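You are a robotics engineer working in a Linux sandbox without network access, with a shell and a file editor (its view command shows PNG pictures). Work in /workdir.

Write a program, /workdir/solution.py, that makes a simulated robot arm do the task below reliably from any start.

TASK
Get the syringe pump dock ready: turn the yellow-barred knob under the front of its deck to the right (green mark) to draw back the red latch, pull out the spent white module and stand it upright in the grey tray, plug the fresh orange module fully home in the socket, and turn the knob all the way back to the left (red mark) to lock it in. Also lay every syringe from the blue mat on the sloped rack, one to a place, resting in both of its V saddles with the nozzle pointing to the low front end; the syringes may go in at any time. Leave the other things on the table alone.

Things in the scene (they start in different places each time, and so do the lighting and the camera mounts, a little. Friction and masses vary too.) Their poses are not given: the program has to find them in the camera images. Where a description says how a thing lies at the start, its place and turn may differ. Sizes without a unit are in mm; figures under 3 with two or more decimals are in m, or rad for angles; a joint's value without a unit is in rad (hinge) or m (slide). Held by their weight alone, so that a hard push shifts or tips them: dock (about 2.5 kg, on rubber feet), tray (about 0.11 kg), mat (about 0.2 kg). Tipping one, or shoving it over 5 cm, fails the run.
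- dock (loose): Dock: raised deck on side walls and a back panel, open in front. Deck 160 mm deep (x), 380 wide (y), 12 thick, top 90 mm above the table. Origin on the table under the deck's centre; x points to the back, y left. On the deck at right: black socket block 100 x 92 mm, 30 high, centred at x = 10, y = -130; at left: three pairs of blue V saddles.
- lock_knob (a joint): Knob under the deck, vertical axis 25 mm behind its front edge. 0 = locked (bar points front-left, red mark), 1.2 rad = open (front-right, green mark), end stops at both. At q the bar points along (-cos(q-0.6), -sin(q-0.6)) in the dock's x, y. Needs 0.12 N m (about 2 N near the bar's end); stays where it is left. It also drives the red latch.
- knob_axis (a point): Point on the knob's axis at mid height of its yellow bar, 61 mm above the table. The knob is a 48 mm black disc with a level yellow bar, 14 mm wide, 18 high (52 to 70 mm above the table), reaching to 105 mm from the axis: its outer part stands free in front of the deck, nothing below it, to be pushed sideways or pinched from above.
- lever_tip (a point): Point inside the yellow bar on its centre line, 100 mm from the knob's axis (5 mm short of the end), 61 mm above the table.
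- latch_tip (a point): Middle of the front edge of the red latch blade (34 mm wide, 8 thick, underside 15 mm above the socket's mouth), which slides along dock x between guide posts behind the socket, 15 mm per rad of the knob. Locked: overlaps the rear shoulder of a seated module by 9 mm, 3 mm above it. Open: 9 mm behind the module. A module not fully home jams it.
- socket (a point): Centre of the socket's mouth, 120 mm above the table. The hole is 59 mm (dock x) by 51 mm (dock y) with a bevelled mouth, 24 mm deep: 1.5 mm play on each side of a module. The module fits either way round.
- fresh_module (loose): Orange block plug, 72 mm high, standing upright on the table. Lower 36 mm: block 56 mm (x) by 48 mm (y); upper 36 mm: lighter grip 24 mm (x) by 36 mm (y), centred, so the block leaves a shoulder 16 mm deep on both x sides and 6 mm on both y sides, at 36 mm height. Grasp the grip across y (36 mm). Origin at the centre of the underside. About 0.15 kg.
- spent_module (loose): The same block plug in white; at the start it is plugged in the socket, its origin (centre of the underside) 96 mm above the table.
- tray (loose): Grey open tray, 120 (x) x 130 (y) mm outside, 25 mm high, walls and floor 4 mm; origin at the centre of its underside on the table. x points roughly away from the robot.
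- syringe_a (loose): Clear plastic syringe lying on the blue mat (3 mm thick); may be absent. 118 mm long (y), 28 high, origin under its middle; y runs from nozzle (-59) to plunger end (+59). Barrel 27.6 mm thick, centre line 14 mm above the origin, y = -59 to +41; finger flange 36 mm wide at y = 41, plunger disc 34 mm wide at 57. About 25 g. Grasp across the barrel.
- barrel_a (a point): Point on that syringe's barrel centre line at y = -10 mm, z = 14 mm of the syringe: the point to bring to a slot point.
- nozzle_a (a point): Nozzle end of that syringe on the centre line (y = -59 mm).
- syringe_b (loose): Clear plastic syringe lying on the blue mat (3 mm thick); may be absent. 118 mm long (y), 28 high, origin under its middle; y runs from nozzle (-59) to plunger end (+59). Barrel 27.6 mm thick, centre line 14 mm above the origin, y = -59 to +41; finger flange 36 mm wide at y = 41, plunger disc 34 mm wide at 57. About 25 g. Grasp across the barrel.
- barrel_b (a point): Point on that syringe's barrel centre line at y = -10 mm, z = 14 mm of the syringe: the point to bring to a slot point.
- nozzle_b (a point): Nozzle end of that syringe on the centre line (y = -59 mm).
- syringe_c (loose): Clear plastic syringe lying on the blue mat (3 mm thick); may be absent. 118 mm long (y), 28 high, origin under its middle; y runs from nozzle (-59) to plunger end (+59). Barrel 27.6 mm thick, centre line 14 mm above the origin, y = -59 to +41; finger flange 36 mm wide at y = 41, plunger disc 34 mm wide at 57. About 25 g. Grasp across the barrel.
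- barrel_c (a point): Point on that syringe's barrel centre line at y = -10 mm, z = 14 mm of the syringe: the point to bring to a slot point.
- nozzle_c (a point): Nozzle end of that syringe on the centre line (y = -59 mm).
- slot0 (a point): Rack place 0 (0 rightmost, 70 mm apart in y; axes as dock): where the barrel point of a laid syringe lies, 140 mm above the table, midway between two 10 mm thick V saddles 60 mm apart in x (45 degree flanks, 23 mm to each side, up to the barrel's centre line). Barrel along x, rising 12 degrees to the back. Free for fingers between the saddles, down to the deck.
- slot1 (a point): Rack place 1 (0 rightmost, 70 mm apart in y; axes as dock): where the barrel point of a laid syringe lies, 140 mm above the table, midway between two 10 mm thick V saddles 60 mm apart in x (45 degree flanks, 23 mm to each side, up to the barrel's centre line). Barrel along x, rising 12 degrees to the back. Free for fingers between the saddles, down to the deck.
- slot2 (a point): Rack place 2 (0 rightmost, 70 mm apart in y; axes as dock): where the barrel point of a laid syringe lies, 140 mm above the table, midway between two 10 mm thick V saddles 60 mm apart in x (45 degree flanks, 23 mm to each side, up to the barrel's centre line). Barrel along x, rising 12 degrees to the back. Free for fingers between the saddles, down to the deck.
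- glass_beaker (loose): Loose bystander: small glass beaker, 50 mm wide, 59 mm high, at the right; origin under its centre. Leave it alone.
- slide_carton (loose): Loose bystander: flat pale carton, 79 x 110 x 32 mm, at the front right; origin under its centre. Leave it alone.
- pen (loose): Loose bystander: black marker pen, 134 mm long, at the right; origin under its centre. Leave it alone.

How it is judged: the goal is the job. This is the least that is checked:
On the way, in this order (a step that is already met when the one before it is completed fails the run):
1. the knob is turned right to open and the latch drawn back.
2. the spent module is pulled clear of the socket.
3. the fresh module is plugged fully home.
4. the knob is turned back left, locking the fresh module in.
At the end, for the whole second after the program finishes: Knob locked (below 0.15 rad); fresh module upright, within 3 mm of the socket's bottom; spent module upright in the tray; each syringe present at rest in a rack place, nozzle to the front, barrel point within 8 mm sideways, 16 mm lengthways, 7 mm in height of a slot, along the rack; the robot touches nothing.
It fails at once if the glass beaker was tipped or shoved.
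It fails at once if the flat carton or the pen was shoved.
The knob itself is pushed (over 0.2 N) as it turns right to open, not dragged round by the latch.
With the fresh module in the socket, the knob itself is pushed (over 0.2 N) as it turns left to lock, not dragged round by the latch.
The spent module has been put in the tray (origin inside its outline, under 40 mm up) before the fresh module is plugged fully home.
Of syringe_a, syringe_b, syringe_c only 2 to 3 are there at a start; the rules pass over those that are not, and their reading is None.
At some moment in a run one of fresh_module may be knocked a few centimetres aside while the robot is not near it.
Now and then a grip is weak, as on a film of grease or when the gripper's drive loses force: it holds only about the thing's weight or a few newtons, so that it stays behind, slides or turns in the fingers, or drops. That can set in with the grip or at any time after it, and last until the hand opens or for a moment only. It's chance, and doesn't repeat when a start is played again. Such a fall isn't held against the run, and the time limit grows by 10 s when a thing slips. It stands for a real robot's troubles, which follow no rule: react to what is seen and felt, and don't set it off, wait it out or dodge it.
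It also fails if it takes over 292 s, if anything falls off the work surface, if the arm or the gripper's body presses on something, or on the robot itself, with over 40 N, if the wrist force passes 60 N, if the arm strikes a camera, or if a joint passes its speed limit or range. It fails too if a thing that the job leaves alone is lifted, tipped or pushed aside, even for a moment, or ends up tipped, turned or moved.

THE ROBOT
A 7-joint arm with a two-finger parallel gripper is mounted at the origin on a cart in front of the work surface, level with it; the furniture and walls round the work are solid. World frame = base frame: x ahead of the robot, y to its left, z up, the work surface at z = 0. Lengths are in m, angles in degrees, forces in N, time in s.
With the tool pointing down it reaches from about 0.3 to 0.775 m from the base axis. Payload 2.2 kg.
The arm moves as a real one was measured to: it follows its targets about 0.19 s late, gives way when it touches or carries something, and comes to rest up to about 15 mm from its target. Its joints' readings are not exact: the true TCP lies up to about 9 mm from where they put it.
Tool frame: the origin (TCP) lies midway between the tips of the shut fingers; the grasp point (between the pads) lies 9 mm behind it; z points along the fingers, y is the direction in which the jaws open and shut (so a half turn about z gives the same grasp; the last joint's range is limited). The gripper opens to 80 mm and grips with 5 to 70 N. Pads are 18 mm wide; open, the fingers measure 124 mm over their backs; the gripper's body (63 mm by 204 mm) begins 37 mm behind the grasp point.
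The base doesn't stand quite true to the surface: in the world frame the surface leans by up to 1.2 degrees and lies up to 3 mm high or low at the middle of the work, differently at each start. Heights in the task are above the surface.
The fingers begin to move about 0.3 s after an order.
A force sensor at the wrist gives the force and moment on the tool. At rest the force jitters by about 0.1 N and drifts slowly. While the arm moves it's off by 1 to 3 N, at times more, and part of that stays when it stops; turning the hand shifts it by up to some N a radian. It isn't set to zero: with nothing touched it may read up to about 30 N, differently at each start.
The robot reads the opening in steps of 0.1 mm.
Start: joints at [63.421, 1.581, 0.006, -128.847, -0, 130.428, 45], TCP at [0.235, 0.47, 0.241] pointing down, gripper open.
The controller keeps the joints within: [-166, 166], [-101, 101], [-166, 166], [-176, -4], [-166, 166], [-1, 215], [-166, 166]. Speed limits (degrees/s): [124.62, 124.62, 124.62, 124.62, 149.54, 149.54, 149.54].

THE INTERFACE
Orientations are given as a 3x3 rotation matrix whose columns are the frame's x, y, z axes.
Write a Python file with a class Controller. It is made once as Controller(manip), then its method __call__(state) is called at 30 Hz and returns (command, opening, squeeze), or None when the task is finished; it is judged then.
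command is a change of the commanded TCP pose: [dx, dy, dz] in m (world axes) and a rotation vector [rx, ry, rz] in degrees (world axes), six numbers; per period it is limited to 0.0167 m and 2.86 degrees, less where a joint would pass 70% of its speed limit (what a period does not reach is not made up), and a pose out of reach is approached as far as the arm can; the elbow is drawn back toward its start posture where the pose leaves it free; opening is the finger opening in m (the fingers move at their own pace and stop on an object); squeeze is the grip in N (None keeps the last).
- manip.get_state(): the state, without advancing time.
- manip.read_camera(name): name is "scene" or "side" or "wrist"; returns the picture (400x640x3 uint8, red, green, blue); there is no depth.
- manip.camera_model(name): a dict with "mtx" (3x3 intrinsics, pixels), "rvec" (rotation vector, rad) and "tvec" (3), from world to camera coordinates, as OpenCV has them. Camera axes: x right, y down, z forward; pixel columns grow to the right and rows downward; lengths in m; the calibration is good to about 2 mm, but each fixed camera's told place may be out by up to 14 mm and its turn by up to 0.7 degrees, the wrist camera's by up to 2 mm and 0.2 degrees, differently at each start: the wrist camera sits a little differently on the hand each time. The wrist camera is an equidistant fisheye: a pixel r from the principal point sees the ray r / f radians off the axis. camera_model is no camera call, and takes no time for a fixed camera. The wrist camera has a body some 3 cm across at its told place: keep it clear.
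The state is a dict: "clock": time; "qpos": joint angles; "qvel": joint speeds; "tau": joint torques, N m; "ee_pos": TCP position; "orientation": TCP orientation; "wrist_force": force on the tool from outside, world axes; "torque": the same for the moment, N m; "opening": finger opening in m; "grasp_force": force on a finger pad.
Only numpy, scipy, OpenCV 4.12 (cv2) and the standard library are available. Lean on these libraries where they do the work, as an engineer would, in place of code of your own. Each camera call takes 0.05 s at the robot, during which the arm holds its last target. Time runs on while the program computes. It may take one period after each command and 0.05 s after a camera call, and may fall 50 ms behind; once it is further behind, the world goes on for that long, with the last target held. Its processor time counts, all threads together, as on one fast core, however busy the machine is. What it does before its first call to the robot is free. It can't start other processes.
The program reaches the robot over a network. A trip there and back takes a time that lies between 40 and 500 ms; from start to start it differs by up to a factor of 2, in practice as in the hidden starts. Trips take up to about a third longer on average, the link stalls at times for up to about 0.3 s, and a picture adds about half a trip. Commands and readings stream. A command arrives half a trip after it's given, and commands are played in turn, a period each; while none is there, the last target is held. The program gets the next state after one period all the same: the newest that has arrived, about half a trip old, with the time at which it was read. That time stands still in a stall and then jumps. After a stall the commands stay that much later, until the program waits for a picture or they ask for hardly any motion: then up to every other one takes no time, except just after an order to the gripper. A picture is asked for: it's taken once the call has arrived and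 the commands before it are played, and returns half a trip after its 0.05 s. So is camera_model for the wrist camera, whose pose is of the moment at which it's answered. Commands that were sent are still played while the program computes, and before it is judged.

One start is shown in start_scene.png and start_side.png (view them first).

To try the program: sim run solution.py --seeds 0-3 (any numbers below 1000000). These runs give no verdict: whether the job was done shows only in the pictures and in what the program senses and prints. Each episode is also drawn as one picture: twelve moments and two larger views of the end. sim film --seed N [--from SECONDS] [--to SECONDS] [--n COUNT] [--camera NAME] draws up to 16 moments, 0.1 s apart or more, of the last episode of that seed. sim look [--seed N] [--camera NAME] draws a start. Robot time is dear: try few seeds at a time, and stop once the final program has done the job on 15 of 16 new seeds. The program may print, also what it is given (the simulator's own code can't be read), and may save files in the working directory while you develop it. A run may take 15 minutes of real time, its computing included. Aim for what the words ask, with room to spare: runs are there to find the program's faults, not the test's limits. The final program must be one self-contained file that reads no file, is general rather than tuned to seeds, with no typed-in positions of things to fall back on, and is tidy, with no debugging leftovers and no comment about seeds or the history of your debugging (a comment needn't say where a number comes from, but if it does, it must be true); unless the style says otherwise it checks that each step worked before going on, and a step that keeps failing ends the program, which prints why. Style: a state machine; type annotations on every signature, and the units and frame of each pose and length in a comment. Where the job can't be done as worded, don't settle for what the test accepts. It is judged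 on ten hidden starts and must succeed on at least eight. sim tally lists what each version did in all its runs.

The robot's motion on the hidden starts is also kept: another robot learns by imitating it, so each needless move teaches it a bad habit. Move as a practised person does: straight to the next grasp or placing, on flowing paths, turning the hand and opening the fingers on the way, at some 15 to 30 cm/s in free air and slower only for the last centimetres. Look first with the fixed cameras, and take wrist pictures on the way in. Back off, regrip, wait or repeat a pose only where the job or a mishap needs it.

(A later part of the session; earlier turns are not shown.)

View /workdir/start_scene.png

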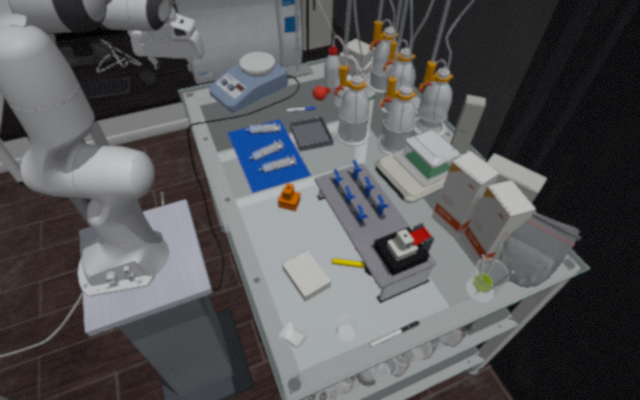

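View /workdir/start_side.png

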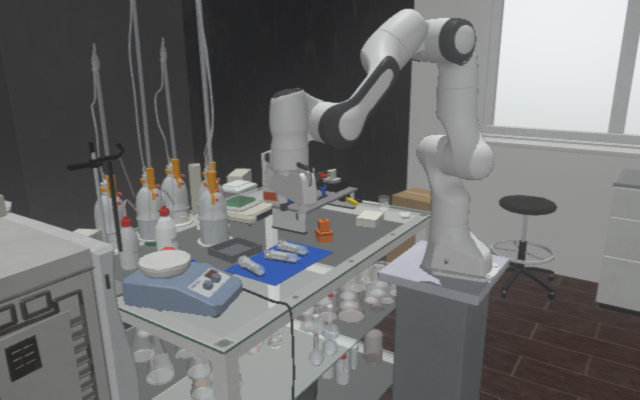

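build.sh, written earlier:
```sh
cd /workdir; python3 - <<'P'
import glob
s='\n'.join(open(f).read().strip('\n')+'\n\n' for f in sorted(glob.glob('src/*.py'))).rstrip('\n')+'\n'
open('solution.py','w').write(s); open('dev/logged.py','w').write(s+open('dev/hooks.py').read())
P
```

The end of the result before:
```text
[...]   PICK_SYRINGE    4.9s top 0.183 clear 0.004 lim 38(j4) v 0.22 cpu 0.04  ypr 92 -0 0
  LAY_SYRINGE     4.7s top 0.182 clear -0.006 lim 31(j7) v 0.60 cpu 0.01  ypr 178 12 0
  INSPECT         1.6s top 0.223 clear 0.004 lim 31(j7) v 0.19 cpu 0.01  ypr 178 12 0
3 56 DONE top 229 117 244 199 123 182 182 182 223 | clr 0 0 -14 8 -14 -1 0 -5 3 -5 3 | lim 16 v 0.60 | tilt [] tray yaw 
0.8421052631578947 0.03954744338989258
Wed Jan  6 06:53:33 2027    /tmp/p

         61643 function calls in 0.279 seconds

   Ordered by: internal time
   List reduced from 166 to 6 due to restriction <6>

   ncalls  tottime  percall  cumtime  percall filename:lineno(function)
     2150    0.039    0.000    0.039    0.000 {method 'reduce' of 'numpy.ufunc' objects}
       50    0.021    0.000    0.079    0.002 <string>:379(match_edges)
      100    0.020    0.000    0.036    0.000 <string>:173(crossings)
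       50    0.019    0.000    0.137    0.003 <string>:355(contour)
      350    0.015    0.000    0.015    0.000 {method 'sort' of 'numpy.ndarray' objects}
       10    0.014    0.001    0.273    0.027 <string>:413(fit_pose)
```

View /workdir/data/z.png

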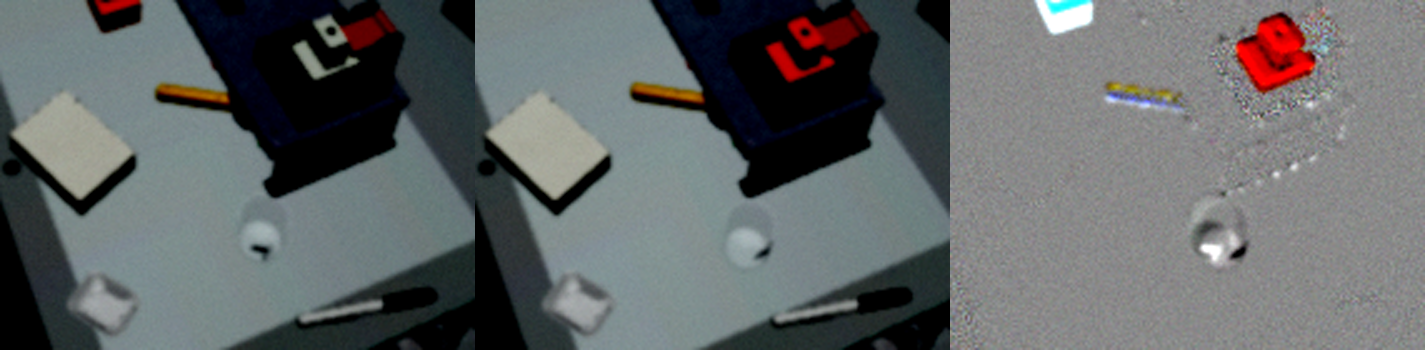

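```bash
cd /workdir && sh build.sh && wc -l solution.py && cat src/00_head.py src/10_geometry.py src/20_shapes.py
```

```bash
cd /workdir && cat src/30_vision.py src/35_finders.py
```

```bash
cd /workdir && cat src/40_arm.py src/50_world.py
```

```bash
cd /workdir && cat src/60_task.py
```

```bash
cd /workdir && cat dev/hooks.py dev/by.py dev/rv.py dev/edit.py; cat dev/kin.py; sim tally
```

```text
1675 solution.py
"""Service the syringe pump dock: swap its module, lock it in, and lay the syringes on the rack.

Things are found by fitting the outlines of their known shapes to the pictures: roughly with the
scene camera, then with the wrist camera on the way in. A state machine (Controller) does the job;
each state is a generator that yields one command per period and returns the next state.

Conventions: a Pose is a 4 x 4 matrix with its shift in m. An Aim is a target for the TCP in the
world frame: x, y, z in m, then yaw, pitch, roll in degrees, all zero for a hand that points down
with its camera away from the robot. A Path has rows of an Aim and a speed limit in m/s.
"""
from __future__ import annotations

from collections import Counter, deque
from collections.abc import Callable, Generator, Sequence
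from dataclasses import dataclass
from enum import Enum, auto
from functools import cached_property, lru_cache
from itertools import product
from typing import Any, TypeVar

import cv2
import numpy as np
from numpy.linalg import inv
from numpy.typing import ArrayLike, NDArray
from scipy.interpolate import make_interp_spline
from scipy.ndimage import gaussian_filter1d
from scipy.spatial.transform import Rotation

Array = NDArray[Any]
Pose = Aim = Path = NDArray[np.float64]
Command = tuple[Array, float, float]  # change of pose (m, degrees; world axes), opening (m), squeeze (N)
Result = TypeVar("Result")
Steps = Generator[Command, None, Result]

MM = 0.001  # m

# ------------------------------------------------------------------------------------ geometry

def pose_of(position: Sequence[float] = (0, 0, 0), yaw: float = 0.0, pitch: float = 0.0,
            roll: float = 0.0) -> Pose:
    """Pose at a position (m), turned about z, then the new y, then the new x (degrees)."""
    pose = np.eye(4)
    pose[:3, :3] = Rotation.from_euler("ZYX", [yaw, pitch, roll], degrees=True).as_matrix()
    pose[:3, 3] = position
    return pose


def carry(pose: Pose, points: ArrayLike) -> Array:
    """Points (m) of the frame `pose`, expressed in that frame's parent."""
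    return np.asarray(points, float) @ pose[:3, :3].T + pose[:3, 3]


def shifted(pose: Pose, offset: ArrayLike) -> Pose:
    """The pose moved by an offset (m) along its parent's axes."""
    moved = pose.copy()
    moved[:3, 3] += offset
    return moved


def spun(pose: Pose, yaw: float) -> Pose:
    """The pose turned where it is, by degrees about its parent's z axis."""
    return pose_of(pose[:3, 3], yaw) @ shifted(pose, -pose[:3, 3])


def levelled(pose: Pose) -> Pose:
    """The pose rolled about its x axis until its y axis is level and its z axis points up."""
    return pose_of(pose[:3, 3], heading(pose), -np.degrees(np.arcsin(np.clip(pose[2, 0], -1, 1))))


def heading(pose: Pose) -> float:
    """Direction of the pose's x axis about its parent's z axis, degrees."""
    return float(np.degrees(np.arctan2(pose[1, 0], pose[0, 0])))


def lean(pose: Pose) -> float:
    """Angle between the pose's z axis and its parent's, degrees."""
    return float(np.degrees(np.arccos(np.clip(pose[2, 2], -1, 1))))


def twist_between(start: Pose, end: Pose) -> Array:
    """Shift (m) and rotation vector (rad) from one pose to another, in the axes of `start`."""
    step = inv(start) @ end
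    return np.r_[step[:3, 3], Rotation.from_matrix(step[:3, :3]).as_rotvec()]


def twisted(pose: Pose, twist: Array) -> Pose:
    """The pose after a shift (m) and rotation vector (rad) in its own axes."""
    step = np.eye(4)
    step[:3, :3] = Rotation.from_rotvec(twist[3:]).as_matrix()
    step[:3, 3] = twist[:3]
    return pose @ step


def unit(vectors: Array) -> Array:
    """Vectors (last axis) scaled to length one."""
    return vectors / (np.linalg.norm(vectors, axis=-1, keepdims=True) + 1e-12)


class Tone(Enum):
    """How a part stands out from its background in a picture."""
    ORANGE = auto()
    YELLOW = auto()
    RED = auto()
    BLUE = auto()
    BLACK = auto()
    PALE = auto()   # uncoloured and bright: the white module, the syringes
    RIM = auto()    # a thin pale plate, whose edges show against its own faces too
    GREY = auto()   # uncoloured, may be brighter or darker than its background
    UNSEEN = auto()  # only hides other parts


@dataclass(frozen=True)
class Part:
    """Convex prism: a counter-clockwise outline (m) in the x, y plane of `frame`, from z = -depth / 2
    to depth / 2 (m), grown all round by `rounding` (m). `frame` is given in its shape's frame."""
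    outline: Array
    depth: float
    frame: Pose
    tone: Tone
    rounding: float = 0.0


def box(centre: Sequence[float], size: Sequence[float], tone: Tone = Tone.UNSEEN, rounding: float = 0.0,
        frame: Pose | None = None) -> Part:
    """Box with centre, size and edge radius in mm, in `frame` (default: the shape's own frame)."""
    core = (np.array(size) - 2 * rounding) * MM
    corners = np.array([[-1, -1], [1, -1], [1, 1], [-1, 1]]) * core[:2] / 2
    place = pose_of(np.multiply(centre, MM))
    return Part(corners, core[2], place if frame is None else frame @ place, tone, rounding * MM)


def rod(centre: Sequence[float], diameter: float, length: float, tone: Tone, along_x: bool = False,
        stretch: float = 0.0) -> Part:
    """Cylinder along z (or x), centre and sizes in mm, shape's frame; `stretch` widens it along y."""
    angles = (np.arange(16) + 0.5) * np.pi / 8
    outline = np.c_[np.cos(angles), np.sin(angles)] * diameter / 2 * 1.01
    outline[:, 1] += np.sign(outline[:, 1]) * stretch / 2
    return Part(outline * MM, length * MM, pose_of(np.multiply(centre, MM), pitch=90.0 * along_x), tone)


class Shape:
    """A rigid union of convex parts, with points sampled along their edges (m, shape's frame)."""

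    def __init__(self, parts: Sequence[Part], spacing: float) -> None:
        # Face planes (outward normal, offset in m) of every part, padded with repeats.
        self.planes = np.zeros((len(parts), max(len(part.outline) for part in parts) + 2, 4))
        samples, owners = [], []
        for index, part in enumerate(parts):
            count = len(part.outline)
            low, high = (carry(part.frame, np.c_[part.outline, np.full(count, side * part.depth / 2)])
                         for side in (-1, 1))
            up = part.frame[:3, 2]
            walls = unit(np.cross(np.roll(low, -1, 0) - low, up))
            normals = np.vstack([walls, -up, up])
            offsets = (normals * np.vstack([low, low[0], high[0]])).sum(1)
            self.planes[index] = np.resize(np.c_[normals, offsets], self.planes.shape[1:])
            for i in range(count):
                j = (i + 1) % count
                for start, end, first, second in ((low[i], low[j], walls[i], -up),
                                                  (high[i], high[j], walls[i], up),
                                                  (low[j], high[j], walls[i], walls[j])):
                    steps = max(1, round(np.linalg.norm(end - start) / spacing))
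                    for share in (np.arange(steps) + 0.5) / steps:
                        samples.append([start + share * (end - start), unit(end - start), first, second])
                        owners.append(index)
        self.points, self.tangents, self.first_normals, self.second_normals = np.moveaxis(samples, 1, 0)
        self.part_tones = np.array([part.tone.value for part in parts])
        self.tones = self.part_tones[owners]
        self.bounds = self.points.min(0), self.points.max(0)
        self.centre: Array = np.mean(self.bounds, 0)
        self.roundings = np.array([part.rounding for part in parts])[owners]

    def crossings(self, eye: Array, points: Array) -> Array:
        """For each ray from `eye` through a point (m, shape's frame) and each part: where the ray
        enters the part, as a share of the way to the point; infinite if it misses."""
        normals, offsets = self.planes[..., :3], self.planes[..., 3]
        slope = ((points - eye) @ normals.reshape(-1, 3).T).reshape(-1, *offsets.shape)
        share = (offsets - normals @ eye) / np.where(slope == 0, 1e-12, slope)
        enter = np.where(slope < 0, share, -np.inf).max(2)
        leave = np.where(slope >= 0, share, np.inf).min(2)
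        return np.where((enter < leave) & (leave > 0), enter, np.inf)

    def hides(self, eye: Array, points: Array) -> Array:
        """Which points the shape hides from `eye` (m, shape's frame)."""
        near, far = np.sort((np.array(self.bounds)[:, None] - eye) / (points - eye + 1e-12), 0)
        hidden = near.max(1) < np.minimum(far.min(1), 1)  # so far: by its bounding box
        if hidden.any():
            hidden[hidden] = self.crossings(eye, points[hidden]).min(1) < 0.99
        return hidden

    def distance(self, points: Array, horizon: float = 0.04) -> Array:
        """Lower bound on the distance (m) of points (shape's frame) from the shape, negative inside
        it; `horizon` for points that are plainly farther than that."""
        result = np.full(len(points), horizon)
        near = ((points > self.bounds[0] - horizon) & (points < self.bounds[1] + horizon)).all(1)
        heights = points[near] @ self.planes[..., :3].reshape(-1, 3).T - self.planes[..., 3].ravel()
        result[near] = heights.reshape(-1, *self.planes.shape[:2]).max(2).min(1)
        return result
# -------------------------------------------------------------------------------------- things

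# Dock frame: origin on the table under the deck's centre, x to the back, y left; m.
SEAT = pose_of((0.010, -0.130, 0.096))  # a module that is fully home
SOCKET_DEPTH = 0.024                    # m
KNOB_AXIS = (-0.055, -0.120, 0.0)
KNOB_OPEN = 1.2                         # rad; 0 is locked
LATCH_TRAVEL = 0.015                    # m along dock x per rad of the knob
# A syringe's frame here has its origin on the centre line, midway, and x from nozzle to plunger.
# Its barrel point is at x = -0.010 m. RACK_PLACES are the poses of laid syringes in the dock frame.
SLOTS = [pose_of((0.0, 0.070 * place, 0.140), pitch=-12.0) for place in range(3)]
RACK_PLACES = [slot @ pose_of((0.010, 0, 0)) for slot in SLOTS]
SYRINGE_ON_MAT = 0.017                  # m, centre line above the table
TRAY_FLOOR = 0.004                      # m above the table


def bar_pose(angle: float) -> Pose:
    """The knob's bar in the dock frame at a knob angle (rad); the bar points along its -x."""
    return pose_of(KNOB_AXIS, np.degrees(angle - KNOB_OPEN / 2))


def dock_parts() -> list[Part]:
    """Deck, socket block, latch guides and saddles (mm, dock frame)."""
    parts = [box((0, 0, 84), (160, 380, 12), Tone.GREY, 2.5), box((10, -130, 105), (100, 92, 30), Tone.BLACK),
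             box((63, -130, 141), (70, 35, 13))]
    parts += [box((65.5, -130 + side * 22, 121), (26, 8, 62), Tone.GREY, 1.5) for side in (-1, 1)]
    for slot, end in product(SLOTS, (-1, 1)):
        x, y, z = carry(slot, (0.030 * end, 0, -0.0195)) / MM
        parts.append(box((x - 5, y, (z + 91) / 2), (12, 15, z - 94), Tone.BLUE, 1.5))
        for side in (-1, 1):
            flank = slot @ pose_of((0.030 * end, 0, -0.0195), roll=-45.0 * side)
            parts.append(box((0, 2.5 * side, 14.2), (10, 6, 26), Tone.BLUE, 1.5, flank))
    return parts


def module_shape(tone: Tone) -> Shape:
    """Block, grip and the black dot on top (mm, module frame)."""
    return Shape([box((0, 0, 18), (56, 48, 36), tone, 1.6), box((0, 0, 51), (24, 36, 42), tone, 1.6),
                  rod((0, 0, 72.6), 7.2, 0.4, Tone.BLACK)], 0.003)


@lru_cache(maxsize=None)
def gripper_shape(opening: int, body_start: int = 46) -> Shape:
    """Wrist, gripper body and fingers at an opening (mm, tool frame). The body begins `body_start`
    mm behind the TCP; its edge is rounded, so it hides less from the camera than it can hit."""
    parts = [box((0, 0, -(body_start + 120) / 2), (63, 204, 120 - body_start)), box((0, 0, -215), (105, 105, 190))]
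    for side in (-1, 1):
        parts += [box((0, side * (opening / 2 + 6), -10), (21, 15, 22)),
                  box((0, side * (opening / 2 + 13), -33), (24, 24, 26))]
    return Shape(parts, 0.018)


DOCK = Shape(dock_parts(), 0.007)
BAR = Shape([box((-52.5, 0, 61), (105, 14, 18), Tone.YELLOW, 5.0)], 0.004)
LATCH = Shape([box((54, -130, 139), (50, 34, 8), Tone.RED, 1.0), box((75, -130, 143), (8, 34, 10), Tone.RED, 1.0)], 0.003)
FRESH = module_shape(Tone.ORANGE)
SPENT = module_shape(Tone.PALE)
TRAY = Shape([box((side * 58, 0, 13.5), (4, 130, 23), Tone.GREY) for side in (-1, 1)]
             + [box((0, side * 63, 13.5), (120, 4, 23), Tone.GREY) for side in (-1, 1)], 0.006)
SYRINGE = Shape([rod((-2, 0, 0), 26.3, 84, Tone.PALE, True), rod((-51.5, 0, 0), 3.6, 15, Tone.PALE, True),
                 rod((41, 0, 0), 26.8, 2.2, Tone.RIM, True, 9.2), rod((57, 0, 0), 26.2, 2.2, Tone.RIM, True, 6.8),
                 box((49, 0, 0), (13.6, 22.3, 2), Tone.PALE), box((49, 0, 0), (13.6, 2, 22.3), Tone.PALE)], 0.003)

# Coarse solids for keeping clear (mm, each in its thing's frame).
DOCK_HULL = Shape([box((0, 0, 45), (160, 380, 90)), box((10, -130, 105), (100, 92, 30)),
                   box((72, -130, 121), (52, 54, 62)), box((-30, 70, 113), (14, 188, 46)),
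                   box((28, 70, 119), (14, 188, 58))], 0.05)
SYRINGE_HULL = Shape([box((-9, 0, 0), (100, 28, 28)), box((49, 0, 0), (20, 37, 30))], 0.015)
MODULE_HULL = Shape([box((0, 0, 18), (56, 48, 36)), box((0, 0, 54), (24, 36, 36))], 0.015)
TABLE_HULL = Shape([box((0, 0, -56), (2000, 2000, 100))], 1.0)  # a little low: fingers may come close
# Tall glassware stands behind the tray; the hand stays out of that space.
BEHIND_TRAY = Shape([box((165, -25, 175), (200, 250, 350))], 1.0)
```

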